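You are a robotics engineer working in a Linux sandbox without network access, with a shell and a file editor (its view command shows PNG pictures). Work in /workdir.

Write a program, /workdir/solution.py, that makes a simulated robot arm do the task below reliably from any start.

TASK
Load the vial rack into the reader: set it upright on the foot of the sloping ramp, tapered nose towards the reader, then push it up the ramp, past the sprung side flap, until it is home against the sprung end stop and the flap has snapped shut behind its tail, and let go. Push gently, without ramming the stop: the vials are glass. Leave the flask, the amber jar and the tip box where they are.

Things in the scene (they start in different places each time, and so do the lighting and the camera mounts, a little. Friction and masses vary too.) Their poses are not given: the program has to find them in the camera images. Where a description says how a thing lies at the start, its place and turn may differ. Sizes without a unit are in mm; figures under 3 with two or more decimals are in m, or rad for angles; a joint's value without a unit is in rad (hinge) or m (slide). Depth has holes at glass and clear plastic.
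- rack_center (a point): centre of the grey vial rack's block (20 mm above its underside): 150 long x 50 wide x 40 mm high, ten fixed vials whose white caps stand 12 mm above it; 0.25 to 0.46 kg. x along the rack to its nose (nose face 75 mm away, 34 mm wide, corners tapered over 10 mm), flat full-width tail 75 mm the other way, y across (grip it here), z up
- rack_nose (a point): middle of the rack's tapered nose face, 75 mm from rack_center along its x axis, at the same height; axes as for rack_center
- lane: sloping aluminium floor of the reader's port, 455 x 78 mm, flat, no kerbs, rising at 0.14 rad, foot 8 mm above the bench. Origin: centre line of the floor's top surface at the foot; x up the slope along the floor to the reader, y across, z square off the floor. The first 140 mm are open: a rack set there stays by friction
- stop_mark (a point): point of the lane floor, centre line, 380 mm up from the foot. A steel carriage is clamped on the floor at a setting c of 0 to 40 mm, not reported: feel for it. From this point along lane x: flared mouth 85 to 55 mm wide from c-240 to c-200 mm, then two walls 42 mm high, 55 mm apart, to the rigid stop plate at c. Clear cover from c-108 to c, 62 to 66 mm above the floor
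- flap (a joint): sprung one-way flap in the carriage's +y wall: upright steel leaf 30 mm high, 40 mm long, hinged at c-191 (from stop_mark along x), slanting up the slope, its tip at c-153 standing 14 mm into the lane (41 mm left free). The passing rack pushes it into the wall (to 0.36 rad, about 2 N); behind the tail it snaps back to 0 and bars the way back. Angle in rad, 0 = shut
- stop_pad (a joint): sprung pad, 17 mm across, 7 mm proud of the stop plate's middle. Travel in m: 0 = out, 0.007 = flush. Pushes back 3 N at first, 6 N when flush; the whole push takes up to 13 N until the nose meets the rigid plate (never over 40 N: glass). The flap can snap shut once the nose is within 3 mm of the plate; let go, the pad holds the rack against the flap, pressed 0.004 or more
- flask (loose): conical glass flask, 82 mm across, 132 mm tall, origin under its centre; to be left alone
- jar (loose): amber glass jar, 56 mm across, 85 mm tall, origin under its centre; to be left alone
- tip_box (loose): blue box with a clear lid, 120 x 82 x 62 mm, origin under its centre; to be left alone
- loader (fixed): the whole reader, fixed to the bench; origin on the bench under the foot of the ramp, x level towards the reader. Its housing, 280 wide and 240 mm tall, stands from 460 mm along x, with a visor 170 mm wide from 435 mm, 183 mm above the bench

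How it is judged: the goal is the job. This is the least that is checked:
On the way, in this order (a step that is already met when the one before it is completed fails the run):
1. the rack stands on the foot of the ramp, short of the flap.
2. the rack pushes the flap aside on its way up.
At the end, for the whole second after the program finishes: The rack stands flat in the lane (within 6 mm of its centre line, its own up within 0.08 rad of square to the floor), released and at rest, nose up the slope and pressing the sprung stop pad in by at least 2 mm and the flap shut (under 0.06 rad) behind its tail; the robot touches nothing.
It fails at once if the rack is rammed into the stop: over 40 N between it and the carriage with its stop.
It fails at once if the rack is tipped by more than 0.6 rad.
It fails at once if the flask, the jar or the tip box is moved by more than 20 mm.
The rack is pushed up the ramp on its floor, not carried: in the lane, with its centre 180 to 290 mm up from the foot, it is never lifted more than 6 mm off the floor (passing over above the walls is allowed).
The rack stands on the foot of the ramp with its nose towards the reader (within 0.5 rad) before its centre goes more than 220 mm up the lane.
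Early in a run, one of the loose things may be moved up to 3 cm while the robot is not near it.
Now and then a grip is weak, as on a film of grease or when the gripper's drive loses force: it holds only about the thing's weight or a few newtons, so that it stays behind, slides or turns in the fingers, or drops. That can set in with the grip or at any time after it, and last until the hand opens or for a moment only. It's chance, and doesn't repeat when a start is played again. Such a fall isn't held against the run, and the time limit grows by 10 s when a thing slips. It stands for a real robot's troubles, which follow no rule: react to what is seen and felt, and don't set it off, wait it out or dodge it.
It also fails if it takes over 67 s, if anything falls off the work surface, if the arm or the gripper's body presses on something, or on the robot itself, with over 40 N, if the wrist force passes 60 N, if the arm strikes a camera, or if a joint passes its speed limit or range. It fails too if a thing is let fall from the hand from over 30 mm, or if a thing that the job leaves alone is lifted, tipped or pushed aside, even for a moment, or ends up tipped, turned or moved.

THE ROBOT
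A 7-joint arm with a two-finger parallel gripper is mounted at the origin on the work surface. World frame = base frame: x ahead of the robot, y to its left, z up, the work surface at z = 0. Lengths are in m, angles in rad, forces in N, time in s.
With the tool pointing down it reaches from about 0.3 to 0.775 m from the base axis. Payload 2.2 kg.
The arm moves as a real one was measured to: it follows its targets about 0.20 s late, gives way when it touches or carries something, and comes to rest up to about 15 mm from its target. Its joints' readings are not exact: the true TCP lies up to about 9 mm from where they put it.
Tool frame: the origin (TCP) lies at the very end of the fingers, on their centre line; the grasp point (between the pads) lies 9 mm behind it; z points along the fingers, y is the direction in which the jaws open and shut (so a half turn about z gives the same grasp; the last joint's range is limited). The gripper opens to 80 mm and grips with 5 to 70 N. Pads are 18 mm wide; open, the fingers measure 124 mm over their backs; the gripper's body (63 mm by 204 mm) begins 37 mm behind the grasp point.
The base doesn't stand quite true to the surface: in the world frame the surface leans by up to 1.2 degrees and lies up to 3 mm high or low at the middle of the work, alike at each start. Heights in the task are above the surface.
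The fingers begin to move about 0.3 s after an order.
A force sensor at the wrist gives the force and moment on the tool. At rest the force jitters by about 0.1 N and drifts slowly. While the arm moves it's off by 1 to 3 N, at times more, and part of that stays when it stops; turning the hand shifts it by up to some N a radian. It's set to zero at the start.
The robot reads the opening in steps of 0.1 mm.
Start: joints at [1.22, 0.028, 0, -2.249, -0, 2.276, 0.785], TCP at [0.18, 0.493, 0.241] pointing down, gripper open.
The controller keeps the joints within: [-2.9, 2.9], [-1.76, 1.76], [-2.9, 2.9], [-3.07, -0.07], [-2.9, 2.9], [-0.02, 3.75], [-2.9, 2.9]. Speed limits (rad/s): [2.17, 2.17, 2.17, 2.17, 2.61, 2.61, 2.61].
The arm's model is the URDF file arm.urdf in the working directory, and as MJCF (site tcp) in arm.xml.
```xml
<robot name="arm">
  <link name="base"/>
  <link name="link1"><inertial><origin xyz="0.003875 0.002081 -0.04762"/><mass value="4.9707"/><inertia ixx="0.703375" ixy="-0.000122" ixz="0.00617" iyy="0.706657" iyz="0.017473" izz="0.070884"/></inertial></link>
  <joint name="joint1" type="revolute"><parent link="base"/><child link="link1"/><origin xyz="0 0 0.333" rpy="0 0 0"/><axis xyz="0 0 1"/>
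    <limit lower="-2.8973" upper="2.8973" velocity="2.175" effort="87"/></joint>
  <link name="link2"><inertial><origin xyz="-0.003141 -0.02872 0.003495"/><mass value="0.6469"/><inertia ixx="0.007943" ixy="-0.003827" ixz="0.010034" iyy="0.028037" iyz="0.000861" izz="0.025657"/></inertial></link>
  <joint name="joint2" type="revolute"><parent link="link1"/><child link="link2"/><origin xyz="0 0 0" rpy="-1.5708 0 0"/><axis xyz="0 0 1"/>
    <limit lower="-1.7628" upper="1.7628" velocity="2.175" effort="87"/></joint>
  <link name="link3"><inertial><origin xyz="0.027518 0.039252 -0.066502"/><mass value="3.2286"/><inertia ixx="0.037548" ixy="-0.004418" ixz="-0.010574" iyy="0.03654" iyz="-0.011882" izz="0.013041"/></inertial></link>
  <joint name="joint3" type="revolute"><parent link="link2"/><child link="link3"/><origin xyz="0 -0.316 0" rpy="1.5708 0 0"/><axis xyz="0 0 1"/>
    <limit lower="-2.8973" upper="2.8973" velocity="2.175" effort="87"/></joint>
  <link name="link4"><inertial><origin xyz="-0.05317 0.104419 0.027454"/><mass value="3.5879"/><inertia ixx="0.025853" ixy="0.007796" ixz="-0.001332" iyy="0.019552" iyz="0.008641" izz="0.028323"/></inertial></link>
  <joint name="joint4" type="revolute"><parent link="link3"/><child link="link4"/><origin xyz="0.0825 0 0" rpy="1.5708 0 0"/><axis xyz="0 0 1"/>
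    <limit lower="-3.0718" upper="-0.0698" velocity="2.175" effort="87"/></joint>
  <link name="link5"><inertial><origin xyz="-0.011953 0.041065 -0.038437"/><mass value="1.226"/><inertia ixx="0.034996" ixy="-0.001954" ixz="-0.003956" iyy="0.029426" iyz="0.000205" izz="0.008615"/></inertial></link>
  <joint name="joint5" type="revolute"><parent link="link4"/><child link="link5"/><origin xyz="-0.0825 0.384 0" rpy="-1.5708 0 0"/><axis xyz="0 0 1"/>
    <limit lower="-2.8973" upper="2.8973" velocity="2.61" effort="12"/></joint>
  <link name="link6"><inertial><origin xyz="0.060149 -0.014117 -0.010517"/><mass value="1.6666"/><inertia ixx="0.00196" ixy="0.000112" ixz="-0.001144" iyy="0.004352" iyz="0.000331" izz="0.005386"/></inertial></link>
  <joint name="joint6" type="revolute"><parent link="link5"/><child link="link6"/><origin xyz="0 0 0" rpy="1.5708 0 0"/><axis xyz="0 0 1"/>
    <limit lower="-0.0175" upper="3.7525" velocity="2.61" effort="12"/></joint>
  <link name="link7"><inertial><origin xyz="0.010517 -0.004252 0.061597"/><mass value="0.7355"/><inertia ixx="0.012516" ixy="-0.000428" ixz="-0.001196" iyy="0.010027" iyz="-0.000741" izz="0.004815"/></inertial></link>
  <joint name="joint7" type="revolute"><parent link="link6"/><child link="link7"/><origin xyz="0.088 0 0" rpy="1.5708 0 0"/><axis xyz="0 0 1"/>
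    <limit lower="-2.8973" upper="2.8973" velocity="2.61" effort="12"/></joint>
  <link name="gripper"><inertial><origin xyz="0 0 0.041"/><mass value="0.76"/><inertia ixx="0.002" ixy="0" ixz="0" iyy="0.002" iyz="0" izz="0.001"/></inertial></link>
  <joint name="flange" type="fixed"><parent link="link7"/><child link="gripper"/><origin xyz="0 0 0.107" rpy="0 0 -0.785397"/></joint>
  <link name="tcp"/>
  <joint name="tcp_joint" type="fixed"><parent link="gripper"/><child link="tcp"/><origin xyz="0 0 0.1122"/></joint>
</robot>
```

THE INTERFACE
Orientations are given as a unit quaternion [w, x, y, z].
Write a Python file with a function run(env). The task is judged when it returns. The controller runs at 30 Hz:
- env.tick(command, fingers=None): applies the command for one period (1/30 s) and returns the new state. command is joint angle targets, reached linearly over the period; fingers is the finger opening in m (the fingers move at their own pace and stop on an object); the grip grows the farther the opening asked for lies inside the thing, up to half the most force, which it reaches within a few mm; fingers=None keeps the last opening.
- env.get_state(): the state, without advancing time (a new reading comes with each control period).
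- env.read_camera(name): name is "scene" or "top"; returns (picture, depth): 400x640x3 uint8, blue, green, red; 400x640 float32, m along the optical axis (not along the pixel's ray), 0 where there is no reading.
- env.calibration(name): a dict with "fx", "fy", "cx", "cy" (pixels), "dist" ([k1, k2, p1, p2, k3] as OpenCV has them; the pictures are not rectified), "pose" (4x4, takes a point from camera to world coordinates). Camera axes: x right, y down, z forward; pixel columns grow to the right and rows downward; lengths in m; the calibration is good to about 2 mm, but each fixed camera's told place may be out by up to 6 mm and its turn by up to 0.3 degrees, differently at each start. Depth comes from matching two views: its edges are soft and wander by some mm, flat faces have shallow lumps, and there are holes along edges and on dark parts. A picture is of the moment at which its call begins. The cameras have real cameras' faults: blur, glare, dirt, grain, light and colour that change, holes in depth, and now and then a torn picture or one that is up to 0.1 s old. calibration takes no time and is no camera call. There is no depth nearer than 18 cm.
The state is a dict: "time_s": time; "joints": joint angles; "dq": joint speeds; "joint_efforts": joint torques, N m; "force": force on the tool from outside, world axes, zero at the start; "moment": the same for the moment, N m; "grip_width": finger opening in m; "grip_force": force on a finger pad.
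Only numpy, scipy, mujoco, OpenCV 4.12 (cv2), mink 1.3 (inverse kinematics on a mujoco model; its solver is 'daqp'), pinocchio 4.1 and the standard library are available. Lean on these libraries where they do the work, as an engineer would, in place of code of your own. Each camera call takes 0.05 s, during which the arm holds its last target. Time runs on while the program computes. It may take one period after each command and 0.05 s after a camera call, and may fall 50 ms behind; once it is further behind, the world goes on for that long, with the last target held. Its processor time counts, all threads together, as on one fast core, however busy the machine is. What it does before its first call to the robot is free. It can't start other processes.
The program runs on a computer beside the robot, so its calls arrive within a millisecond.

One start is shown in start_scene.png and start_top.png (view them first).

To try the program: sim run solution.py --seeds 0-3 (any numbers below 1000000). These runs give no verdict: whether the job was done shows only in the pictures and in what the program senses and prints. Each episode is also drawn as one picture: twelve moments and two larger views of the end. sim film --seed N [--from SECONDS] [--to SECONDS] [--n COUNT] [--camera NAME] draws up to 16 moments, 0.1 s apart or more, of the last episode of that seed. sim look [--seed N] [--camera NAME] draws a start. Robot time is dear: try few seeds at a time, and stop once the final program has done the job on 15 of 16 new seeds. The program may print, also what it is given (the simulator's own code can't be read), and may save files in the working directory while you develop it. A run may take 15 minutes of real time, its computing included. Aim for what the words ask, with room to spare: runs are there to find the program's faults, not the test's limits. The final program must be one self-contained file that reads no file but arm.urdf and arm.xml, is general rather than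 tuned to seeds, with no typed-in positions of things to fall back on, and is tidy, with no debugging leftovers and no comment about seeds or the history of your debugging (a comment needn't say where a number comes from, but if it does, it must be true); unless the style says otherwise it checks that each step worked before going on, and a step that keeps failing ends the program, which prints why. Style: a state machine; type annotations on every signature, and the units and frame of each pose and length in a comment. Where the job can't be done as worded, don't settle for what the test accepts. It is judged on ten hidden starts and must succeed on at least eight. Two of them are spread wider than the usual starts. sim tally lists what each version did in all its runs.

```bash
cd /workdir; ls -la; cat arm.xml; sim --help; nproc
```

View /workdir/start_scene.png

View /workdir/start_top.png

```text
total 808
drwxr-xr-x  3 agent agent   4096 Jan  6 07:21 .
drwxr-xr-x 23 root  root    4096 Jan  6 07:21 ..
-rw-r--r--  1 agent agent   3571 Jan  1  1970 arm.urdf
-rw-r--r--  1 agent agent   2540 Jan  1  1970 arm.xml
drwxr-xr-x  2 agent agent   4096 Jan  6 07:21 pics
-rw-r--r--  1 agent agent 309841 Jan  1  1970 start_scene.png
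-rw-r--r--  1 agent agent 493092 Jan  1  1970 start_top.png
<mujoco model="arm">
  <compiler angle="radian" eulerseq="XYZ"/>
  <worldbody>
    <body name="link1" pos="0 0 0.333" euler="0 0 0">
      <joint name="joint1" axis="0 0 1" range="-2.8973 2.8973" armature="0.17"/>
      <inertial pos="0.003875 0.002081 -0.04762" mass="4.9707" fullinertia="0.703375 0.706657 0.070884 -0.000122 0.00617 0.017473"/>
      <body name="link2" pos="0 0 0" euler="-1.5708 0 0">
        <joint name="joint2" axis="0 0 1" range="-1.7628 1.7628" armature="0.142"/>
        <inertial pos="-0.003141 -0.02872 0.003495" mass="0.6469" fullinertia="0.007943 0.028037 0.025657 -0.003827 0.010034 0.000861"/>
        <body name="link3" pos="0 -0.316 0" euler="1.5708 0 0">
          <joint name="joint3" axis="0 0 1" range="-2.8973 2.8973" armature="0.112"/>
          <inertial pos="0.027518 0.039252 -0.066502" mass="3.2286" fullinertia="0.037548 0.03654 0.013041 -0.004418 -0.010574 -0.011882"/>
          <body name="link4" pos="0.0825 0 0" euler="1.5708 0 0">
            <joint name="joint4" axis="0 0 1" range="-3.0718 -0.0698" armature="0.115"/>
            <inertial pos="-0.05317 0.104419 0.027454" mass="3.5879" fullinertia="0.025853 0.019552 0.028323 0.007796 -0.001332 0.008641"/>
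            <body name="link5" pos="-0.0825 0.384 0" euler="-1.5708 0 0">
              <joint name="joint5" axis="0 0 1" range="-2.8973 2.8973" armature="0.0456"/>
              <inertial pos="-0.011953 0.041065 -0.038437" mass="1.226" fullinertia="0.034996 0.029426 0.008615 -0.001954 -0.003956 0.000205"/>
              <body name="link6" pos="0 0 0" euler="1.5708 0 0">
                <joint name="joint6" axis="0 0 1" range="-0.0175 3.7525" armature="0.0421"/>
                <inertial pos="0.060149 -0.014117 -0.010517" mass="1.6666" fullinertia="0.00196 0.004352 0.005386 0.000112 -0.001144 0.000331"/>
                <body name="link7" pos="0.088 0 0" euler="1.5708 0 0">
                  <joint name="joint7" axis="0 0 1" range="-2.8973 2.8973" armature="0.0293"/>
                  <inertial pos="0.010517 -0.004252 0.061597" mass="0.7355" fullinertia="0.012516 0.010027 0.004815 -0.000428 -0.001196 -0.000741"/>
                  <body name="gripper" pos="0 0 0.107" euler="0 0 -0.785397">
                    <inertial pos="0 0 0.041" mass="0.76" diaginertia="0.002 0.002 0.001"/>
                    <site name="tcp" pos="0 0 0.1122"/>
                  </body>
                </body>
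              </body>
            </body>
          </body>
        </body>
      </body>
    </body>
  </worldbody>
</mujoco>usage: sim [-h] {run,look,film,tally} ...

positional arguments:
  {run,look,film,tally}

options:
  -h, --help            show this help message and exit
4
```

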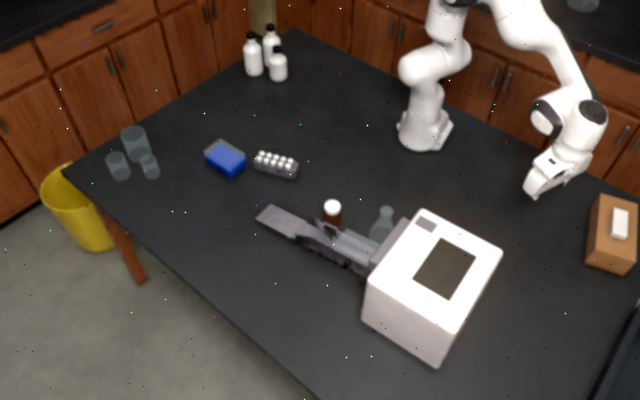

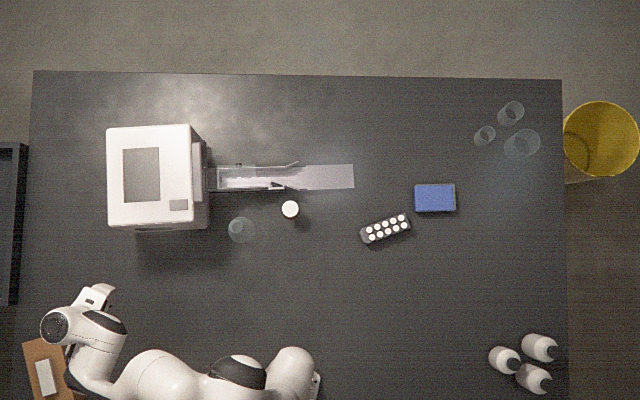

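```bash
cd /workdir; for c in run look film tally; do sim $c -h; done; ls pics; mkdir -p data
cat > grab.py <<'E'
import numpy as np, pickle, os, time
def run(env):
    d={}
    for n in ("top","scene"):
        d[n+"_cal"]=env.calibration(n)
        d[n]=[env.read_camera(n) for _ in range(6)]
    d["state"]=env.get_state()
    print(d["state"], d["top_cal"], d["scene_cal"])
    pickle.dump(d,open("/workdir/data/g_%d.pkl"%(time.time_ns()),"wb"))
E
sim run grab.py --seeds 0-1; ls data pics
```

```text
usage: sim run [-h] [--seeds SEEDS] [--film] program

positional arguments:
  program

options:
  -h, --help     show this help message and exit
  --seeds SEEDS
  --film
usage: sim look [-h] [--seed SEED] [--camera CAMERA]

options:
  -h, --help       show this help message and exit
  --seed SEED
  --camera CAMERA
usage: sim film [-h] [--seed SEED] [--from START] [--to STOP] [--n N]
                [--camera CAMERA]

options:
  -h, --help       show this help message and exit
  --seed SEED
  --from START
  --to STOP
  --n N
  --camera CAMERA
usage: sim tally [-h] [program]

positional arguments:
  program

options:
  -h, --help  show this help message and exit
seed 0: ran (1.9 s)
  peaks (forces smoothed over 0.04 s; joint_speed as a share of its limit): {'wrist_N': 0.04, 'joint_speed': 0.0}
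  printed:
    {'time_s': 0.6, 'joints': array([ 1.21990113e+00,  2.82794513e-02, -5.67216369e-05, -2.24805544e+00,
            2.51819509e-06,  2.27633040e+00,  7.85402031e-01]), 'dq': array([ 0.00099145, -0.00065373, -0.00056083, -0.00015074,  0.00055977,
            0.00021427,  0.00069624]), 'joint_efforts': array([ 2.43340680e-01, -2.93977605e+01,  2.70181219e-01,  2.07769102e+01,
            4.70903889e-01,  2.24869267e+00,  1.14770295e-02]), 'force': array([-0.04221552, -0.10832605,  0.03391237]), 'moment': array([-0.00672186,  0.00306993, -0.0020638 ]), 'grip_force': 0.0, 'grip_width': 0.08052000000000001} {'fx': 605.8, 'fy': 605.8, 'cx': 314.7, 'cy': 211.4, 'dist': array([0.0078, 0.    , 0.    , 0.    , 0.    ]), 'pose': array([[ 0.0111039 , -0.99361297,  0.11229408,  0.27546994],
           [-0.99991688, -0.01029745,  0.00775902, -0.09698538],
           [-0.00655312, -0.1123709 , -0.99364472,  1.88865601],
           [ 0.        ,  0.        ,  0.        ,  1.        ]])} {'fx': 504.72222222222223, 'fy': 504.2555555555556, 'cx': 320.1333333333333, 'cy': 194.96666666666664, 'dist': array([0., 0., 0., 0., 0.]), 'pose': array([[-0.63994272,  0.59592194, -0.48512922,  1.25887439],
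           [ 0.76840108,  0.50099615, -0.39819924,  0.5611549 ],
           [ 0.00575221, -0.62759852, -0.7785159 ,  1.32051394],
           [ 0.        ,  0.        ,  0.        ,  1.        ]])}
seed 1: ran (1.9 s)
  peaks (forces smoothed over 0.04 s; joint_speed as a share of its limit): {'wrist_N': 0.04, 'joint_speed': 0.0}
  printed:
    {'time_s': 0.6, 'joints': array([ 1.21990323e+00,  2.82756339e-02, -6.07304060e-05, -2.24805692e+00,
            2.97220496e-06,  2.27632839e+00,  7.85399286e-01]), 'dq': array([ 4.59861956e-04,  3.69812147e-04,  3.17831753e-04,  6.08077529e-05,
           -1.20147489e-04, -9.03584816e-06, -5.16138505e-04]), 'joint_efforts': array([ 2.40595603e-01, -2.93954923e+01,  2.77910236e-01,  2.07698171e+01,
            4.64785516e-01,  2.25067903e+00,  2.02927427e-02]), 'force': array([-0.01085304, -0.07980837,  0.06287059]), 'moment': array([0.0063841 , 0.00577378, 0.00617306]), 'grip_force': 0.0, 'grip_width': 0.08052000000000001} {'fx': 605.8, 'fy': 605.8, 'cx': 314.7, 'cy': 211.4, 'dist': array([0.0078, 0.    , 0.    , 0.    , 0.    ]), 'pose': array([[ 0.01415439, -0.99322143,  0.11537265,  0.27501634],
           [-0.9998685 , -0.0149727 , -0.00622919, -0.07618122],
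           [ 0.00791441, -0.11526931, -0.99330275,  1.87068542],
           [ 0.        ,  0.        ,  0.        ,  1.        ]])} {'fx': 504.72222222222223, 'fy': 504.2555555555556, 'cx': 320.1333333333333, 'cy': 194.96666666666664, 'dist': array([0., 0., 0., 0., 0.]), 'pose': array([[-0.65517807,  0.60003917, -0.45901491,  1.24302079],
           [ 0.75532496,  0.50818749, -0.41379908,  0.58189991],
           [-0.01503002, -0.6178175 , -0.78617786,  1.32093524],
           [ 0.        ,  0.        ,  0.        ,  1.        ]])}
2 run
data:
g_1799220111405698833.pkl
g_1799220112538490358.pkl

pics:
```

```bash
cd /workdir; sed -i '/print(/d' grab.py; sim run grab.py --seeds 2-15 | tail -3; ls data pics . 
cat > v.py <<'E'
import pickle,glob,cv2,numpy as np
fs=sorted(glob.glob('data/g_*.pkl'))
D=[pickle.load(open(f,'rb')) for f in fs]
ims=[np.median([x[0] for x in d['top']],0).astype(np.uint8)[40:340,60:560] for d in D]
cv2.imwrite('m.png',np.vstack([np.hstack(ims[i:i+4]) for i in range(0,16,4)]))
E
python v.py
```

View /workdir/m.png

```text
seed 15: ran (1.9 s)
  peaks (forces smoothed over 0.04 s; joint_speed as a share of its limit): {'wrist_N': 0.04, 'joint_speed': 0.0}
14 run
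.:
arm.urdf
arm.xml
data
grab.py
pics
start_scene.png
start_top.png

data:
g_1799220111405698833.pkl
g_1799220112538490358.pkl
g_1799220126610769590.pkl
g_1799220127010685032.pkl
g_1799220127019609403.pkl
g_1799220127111634238.pkl
g_1799220136118952405.pkl
g_1799220136467866198.pkl
g_1799220136925514631.pkl
g_1799220137052076741.pkl
g_1799220146319862578.pkl
g_1799220146751430719.pkl
g_1799220146831012685.pkl
g_1799220147349282734.pkl
g_1799220154088450482.pkl
g_1799220155138172393.pkl

pics:
```

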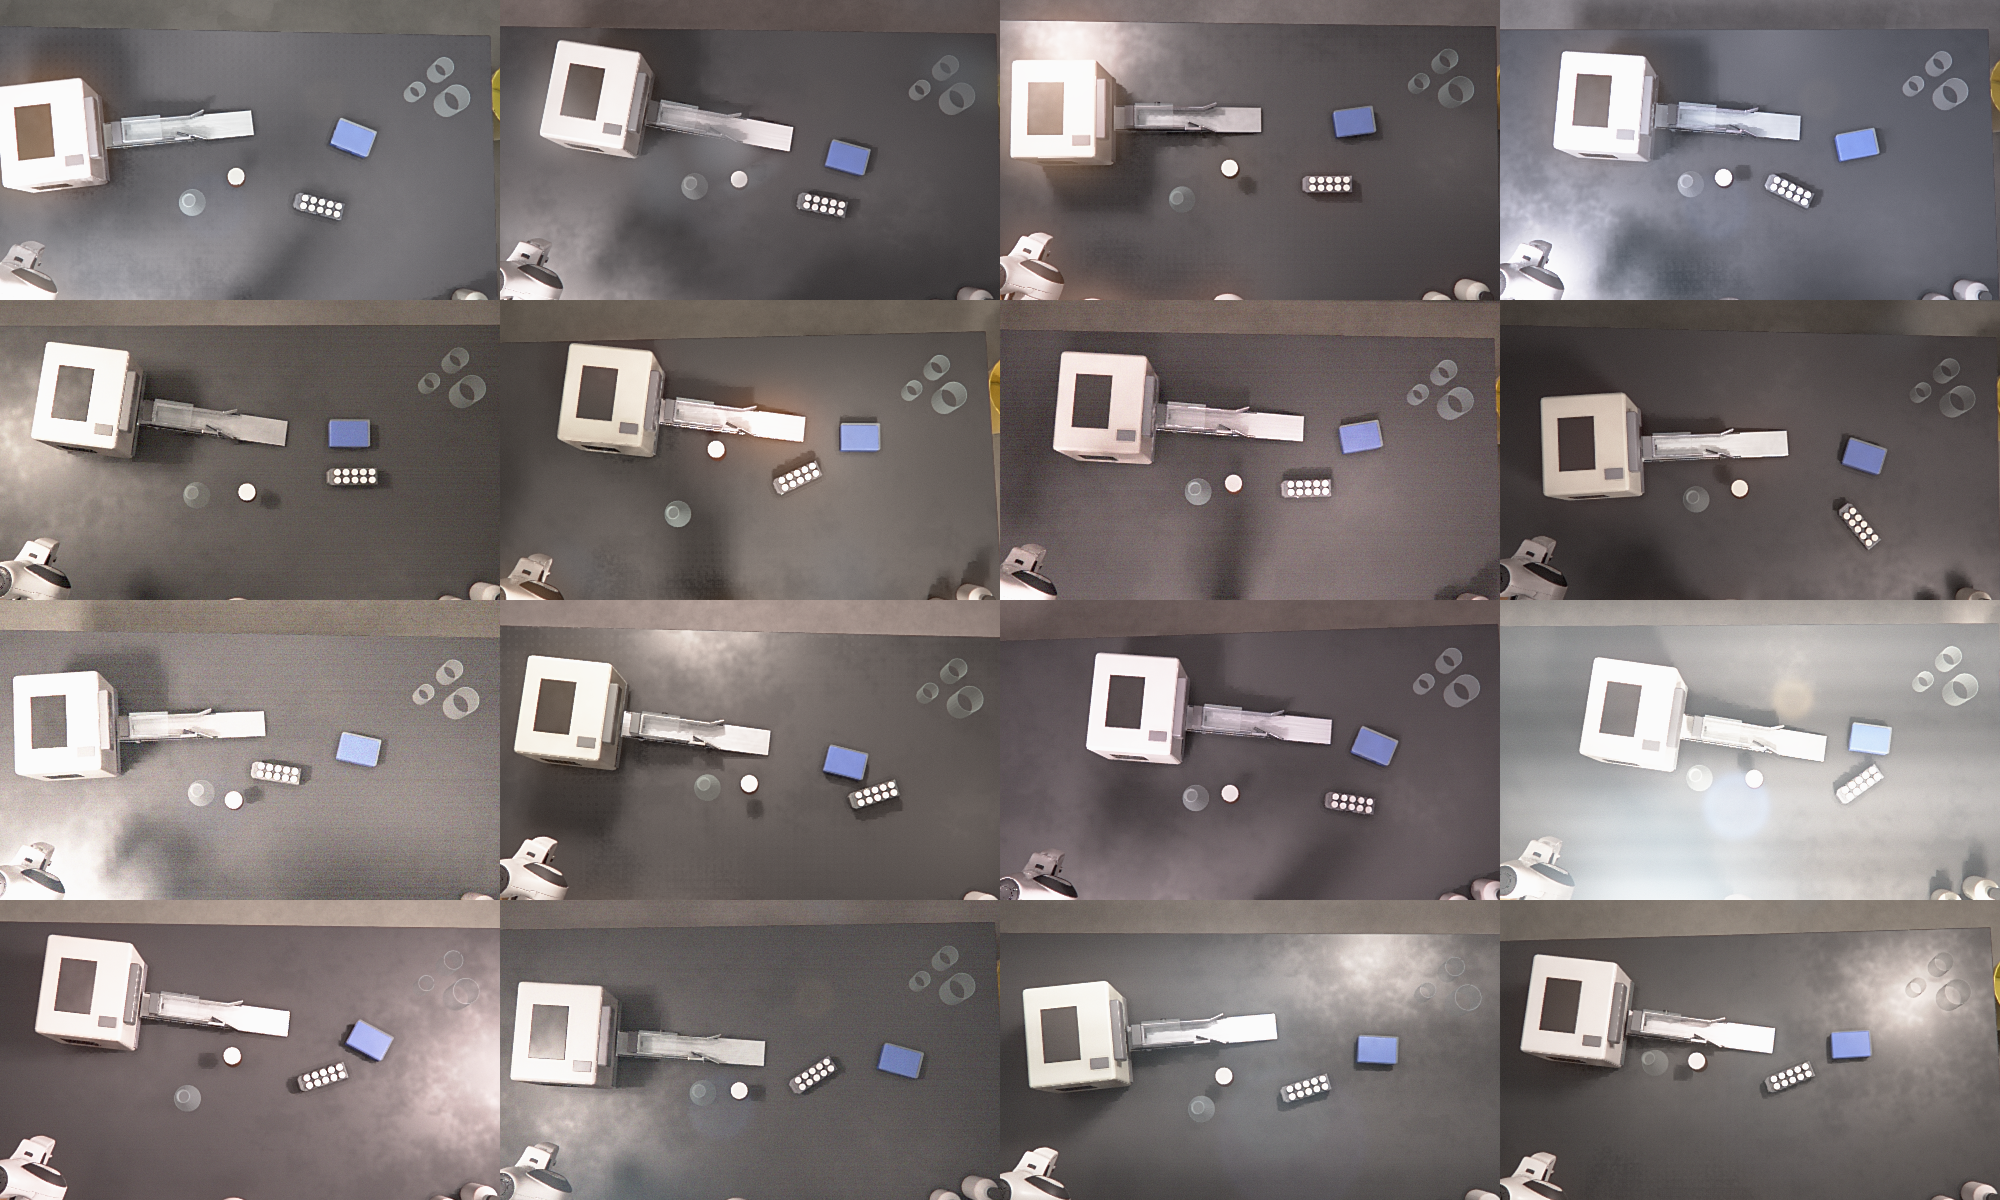

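```bash
cd /workdir; cat > v2.py <<'E'
import pickle,glob,cv2,numpy as np,sys
fs=sorted(glob.glob('data/g_*.pkl'))
def cloud(dep,c):
    K=np.array([[c['fx'],0,c['cx']],[0,c['fy'],c['cy']],[0,0,1]])
    u,v=np.meshgrid(np.arange(640.),np.arange(400.))
    n=cv2.undistortPoints(np.stack([u,v],-1).reshape(-1,1,2),K,c['dist']).reshape(400,640,2)
    P=np.dstack([n,np.ones((400,640))])*dep[...,None]
    return P@c['pose'][:3,:3].T+c['pose'][:3,3]
rows=[]
for i in (0,11):
  d=pickle.load(open(fs[i],'rb'))
  for n,sl in (('top',np.s_[130:280,140:460]),('scene',np.s_[130:280,160:480])):
    im=np.median([x[0] for x in d[n]],0).astype(np.uint8)
    z=np.array([x[1] for x in d[n]]);z[z==0]=np.nan
    dep=np.nanmedian(z,0);print(n,np.nanmedian(np.nanstd(z,0)[sl]))
    P=cloud(dep,d[n+'_cal'])
    h=cv2.applyColorMap(np.clip(np.nan_to_num(P[...,2]+.02)/.12*255,0,255).astype(np.uint8),cv2.COLORMAP_TURBO);h[np.isnan(dep)]=0
    rows.append(cv2.resize(np.hstack([im[sl],h[sl]]),None,fx=3,fy=3,interpolation=cv2.INTER_CUBIC))
cv2.imwrite('m.png',np.vstack(rows))
E
python v2.py 2>/dev/null
```

View /workdir/m.png

```text
top 0.0043517533
scene 0.00416248
top 0.0043475693
scene 0.0040170536
```

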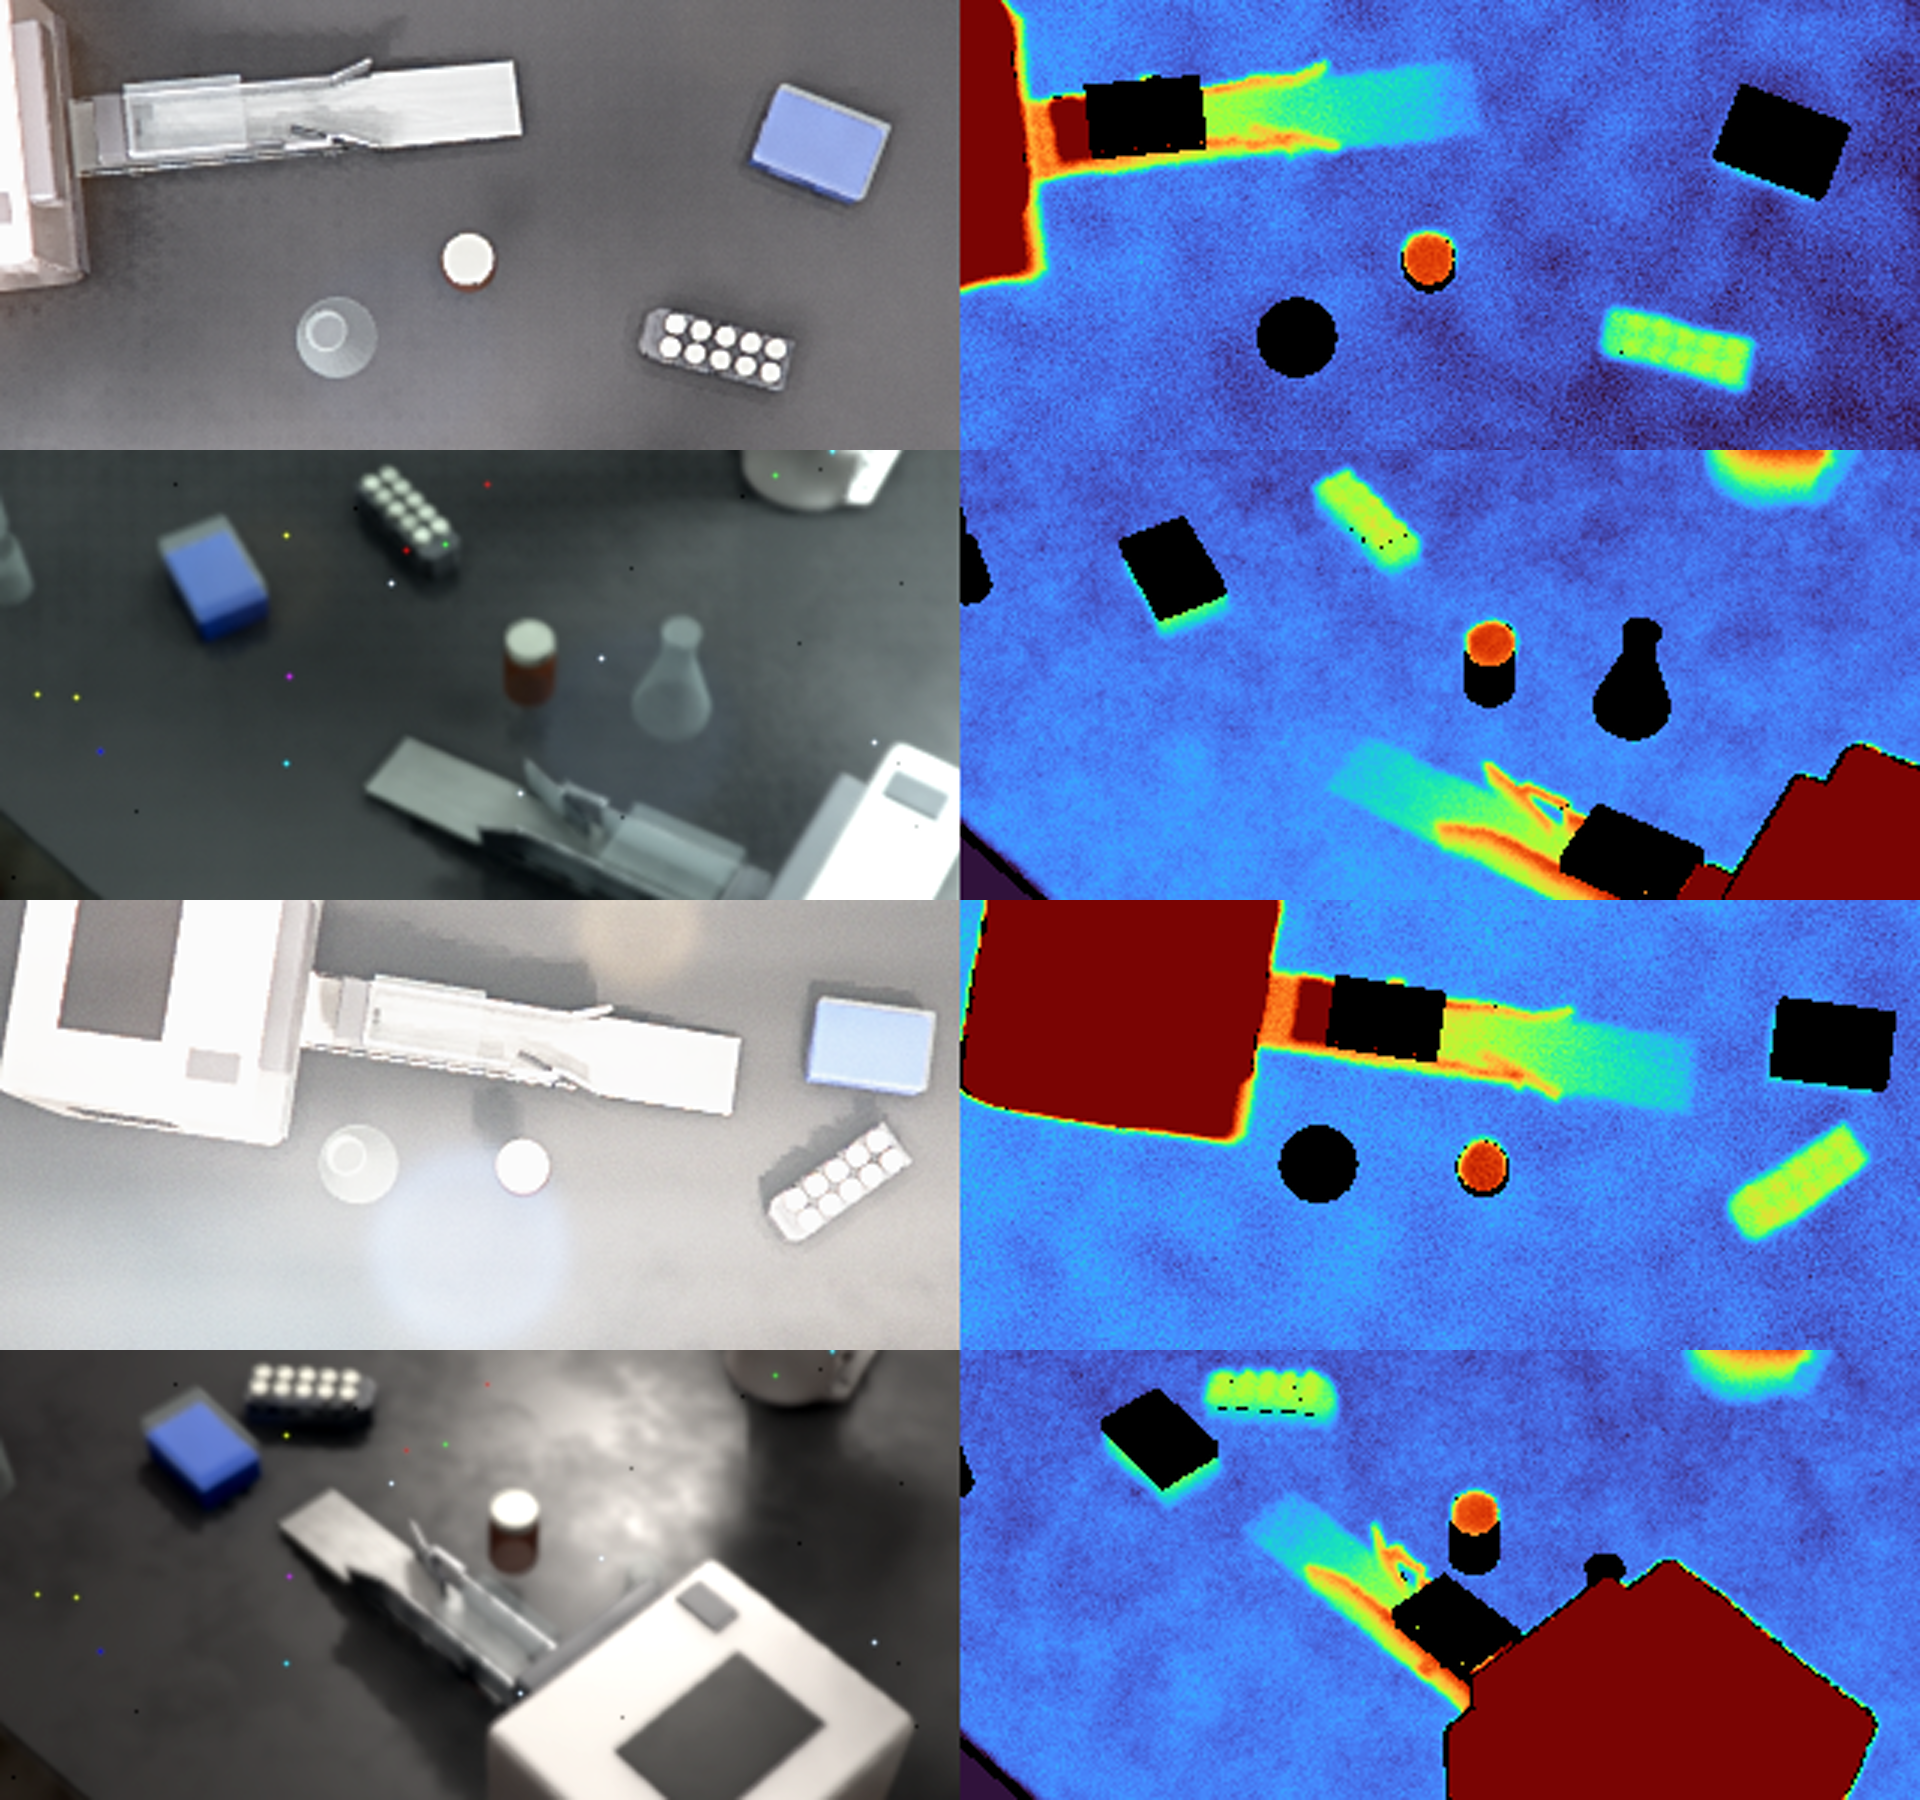

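```bash
cd /workdir; cat > p0.py <<'E'
import pickle,glob,cv2,numpy as np,warnings
warnings.simplefilter('ignore')
fs=sorted(glob.glob('data/g_*.pkl'))
class V:
  def __init__(s,fr,c):
    s.c=c;s.K=np.array([[c['fx'],0,c['cx']],[0,c['fy'],c['cy']],[0,0,1]])
    u,v=np.meshgrid(np.arange(640.),np.arange(400.))
    n=cv2.undistortPoints(np.stack([u,v],-1).reshape(-1,1,2),s.K,c['dist']).reshape(400,640,2)
    s.rays=np.dstack([n,np.ones((400,640))])@c['pose'][:3,:3].T;s.o=c['pose'][:3,3]
    z=np.array([x[1] for x in fr]);z[z==0]=np.nan;s.d=np.nanmedian(z,0)
    s.im=np.median([x[0] for x in fr],0).astype(np.uint8)
    s.P=s.o+s.rays*s.d[...,None]
    P=s.P.reshape(-1,3);P=P[(P[:,0]>.2)&(P[:,0]<.8)&(abs(P[:,1])<.6)&(abs(P[:,2])<.04)]
    A=np.c_[P[:,:2]-[.5,0],np.ones(len(P))];k=np.ones(len(P),bool)
    for t in (.015,.008,.006,.006):
      s.pl=np.linalg.lstsq(A[k],P[k,2],rcond=None)[0];k=abs(A@s.pl-P[:,2])<t
    s.h=s.P[...,2]-(s.P[...,:2]-[.5,0])@s.pl[:2]-s.pl[2]
  def z(s,xy): return (xy-[.5,0])@s.pl[:2]+s.pl[2]
  def proj(s,P):
    T=np.linalg.inv(s.c['pose']);return cv2.projectPoints(P.reshape(-1,3)@T[:3,:3].T+T[:3,3],np.zeros(3),np.zeros(3),s.K,s.c['dist'])[0].reshape(P.shape[:-1]+(2,)).astype(np.float32)
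if __name__=='__main__':
 acc=[];acch=[];L=[];LH=[]
 for f in fs:
  d=pickle.load(open(f,'rb'));v=V(d['top'],d['top_cal']);w=V(d['scene'],d['scene_cal'])
  m=((v.h>.025)&(v.h<.065)).astype(np.uint8);m=cv2.morphologyEx(m,cv2.MORPH_OPEN,np.ones((5,5)))
  n,l=cv2.connectedComponents(m);out=''
  for i in range(1,n):
    p=v.P[l==i][:,:2]
    if len(p)<400:continue
    c=p.mean(0);e,U=np.linalg.eigh(np.cov(p.T));sz=np.sqrt(12*e)
    if abs(sz[1]-.15)<.02 and abs(sz[0]-.05)<.012:
      a=U[:,1]*np.sign(U[1,1]);b=np.array([-a[1],a[0]])
      X,Y=np.meshgrid(np.arange(-100,100,.5)/1e3,np.arange(50,-50,-.5)/1e3);xy=c+X[...,None]*a+Y[...,None]*b
      uv=v.proj(np.dstack([xy,v.z(xy)+.052]));acc.append(cv2.remap(v.im,uv,None,cv2.INTER_CUBIC));acch.append(cv2.remap(np.nan_to_num(v.h).astype(np.float32),uv,None,cv2.INTER_LINEAR))
      out+=f' rack {c.round(3)} {np.arctan2(a[1],a[0]):.2f} {sz.round(3)}'
  m=(abs(v.h-.24)<.015).astype(np.uint8);m=cv2.morphologyEx(m,cv2.MORPH_OPEN,np.ones((5,5)));n,l,st,_=cv2.connectedComponentsWithStats(m);i=1+st[1:,4].argmax()
  r=cv2.minAreaRect(v.P[l==i][:,:2].astype(np.float32))
  print(v.pl.round(4),w.pl.round(4),out,np.round(r[0],3),np.round(r[1],3),round(r[2],1),np.median(v.h[l==i]).round(4))
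 A=np.mean(acc,0).astype(np.uint8);H=np.mean(acch,0)
 g=A.mean(2);n,l,st,ce=cv2.connectedComponentsWithStats((g>195).astype(np.uint8));print(np.c_[ce[:,0]/2-100,50-ce[:,1]/2,np.sqrt(st[:,4]/np.pi)].round(1))
 print((H[80,::10]*1e3).round());print((H[::6,180]*1e3).round())
 cv2.imwrite('m.png',cv2.resize(np.hstack([A,cv2.applyColorMap(np.clip(H/.06*255,0,255).astype(np.uint8),cv2.COLORMAP_TURBO)]),None,fx=2,fy=2))
E
python p0.py
```

View /workdir/m.png

```text
[ 0.0103  0.0116 -0.0063] [ 0.014   0.0097 -0.0013]  rack [ 0.388 -0.284] 1.31 [0.048 0.146] [0.567 0.481] [0.277 0.264] 8.3 0.24
[0.0082 0.0072 0.0024] [0.0086 0.0117 0.0047]  rack [ 0.385 -0.289] 1.36 [0.05  0.144] [0.671 0.363] [0.262 0.279] 81.0 0.2395
[0.0096 0.0039 0.0074] [0.0118 0.0056 0.0002]  rack [ 0.428 -0.312] 1.56 [0.047 0.143] [0.614 0.455] [0.275 0.261] 0.6 0.2389
[ 0.0106  0.0071 -0.0034] [0.0085 0.0048 0.0021]  rack [ 0.421 -0.195] 1.12 [0.048 0.145] [0.657 0.328] [0.261 0.278] 86.8 0.2403
[0.0109 0.0087 0.0057] [ 0.0092  0.0109 -0.0031]  rack [ 0.463 -0.352] 1.57 [0.049 0.148] [0.665 0.408] [0.262 0.275] 82.5 0.2397
[ 0.0099  0.0094 -0.0084] [0.0063 0.0062 0.0043]  rack [ 0.48 -0.22] 1.97 [0.052 0.147] [0.707 0.31 ] [0.263 0.279] 82.7 0.2401
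[0.0143 0.0047 0.0054] [ 0.0129  0.0081 -0.0007]  rack [ 0.454 -0.25 ] 1.64 [0.045 0.147] [0.658 0.32 ] [0.26  0.272] 87.9 0.2388
[0.0101 0.0058 0.0031] [ 0.0145  0.0026 -0.002 ]  rack [ 0.325 -0.403] 0.72 [0.047 0.147] [0.532 0.38 ] [0.275 0.261] 4.8 0.2397
[0.0101 0.0063 0.0022] [ 0.0112  0.011  -0.0011]  rack [ 0.5   -0.133] 1.46 [0.049 0.144] [0.609 0.466] [0.275 0.261] 4.2 0.2397
[ 0.0143  0.0059 -0.0001] [0.0069 0.0088 0.0007]  rack [ 0.43  -0.426] 1.92 [0.048 0.146] [0.629 0.457] [0.261 0.275] 85.2 0.2399
[ 0.0076  0.0113 -0.0025] [0.0131 0.0103 0.0002]  rack [ 0.378 -0.34 ] 1.39 [0.048 0.143] [0.664 0.267] [0.261 0.279] 83.7 0.2404
[0.0075 0.0071 0.0005] [ 0.0084  0.0058 -0.0028]  rack [ 0.418 -0.383] 2.16 [0.051 0.143] [0.612 0.274] [0.259 0.276] 81.7 0.24
[ 0.0128  0.01   -0.002 ] [ 0.014   0.0052 -0.0044]  rack [ 0.461 -0.271] 1.89 [0.049 0.148] [0.681 0.395] [0.262 0.278] 84.6 0.2396
[0.015  0.0094 0.001 ] [0.0108 0.0045 0.004 ]  rack [ 0.469 -0.242] 2.09 [0.047 0.145] [0.58  0.467] [0.266 0.275] 85.3 0.2402
[0.0107 0.0067 0.003 ] [ 0.0123  0.0136 -0.0058]  rack [ 0.45  -0.214] 1.88 [0.049 0.144] [0.58  0.438] [0.277 0.261] 6.0 0.2395
[ 0.0074  0.0089 -0.0004] [ 0.0106  0.0114 -0.0077]  rack [ 0.476 -0.187] 1.93 [0.048 0.14 ] [0.67  0.418] [0.265 0.277] 82.0 0.2399
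[[  0.6   0.3 147.1]
 [-57.2  11.8  19.4]
 [-31.1  11.9  19.5]
 [ -5.2  11.9  19.6]
 [ 20.9  12.   19.3]
 [ 47.   12.   19.7]
 [-57.  -12.5  19.5]
 [-31.  -12.4  19.7]
 [ -5.  -12.4  19.5]
 [ 21.  -12.3  19.6]
 [ 47.1 -12.3  19.5]]
[ 0.  1.  1.  1.  2. 15. 33. 46. 51. 51. 49. 45. 46. 50. 52. 49. 46. 45.
 50. 52. 49. 45. 45. 49. 51. 50. 45. 45. 49. 51. 50. 46. 41. 40. 37. 25.
  8.  2.  0. -0.]
[-1. -1. -1. -0.  0. -0.  3. 10. 21. 33. 42. 47. 49. 49. 49. 48. 44. 44.
 45. 47. 48. 49. 47. 42. 32. 19.  8.  3.  0. -0. -0. -1. -0. -0.]
```

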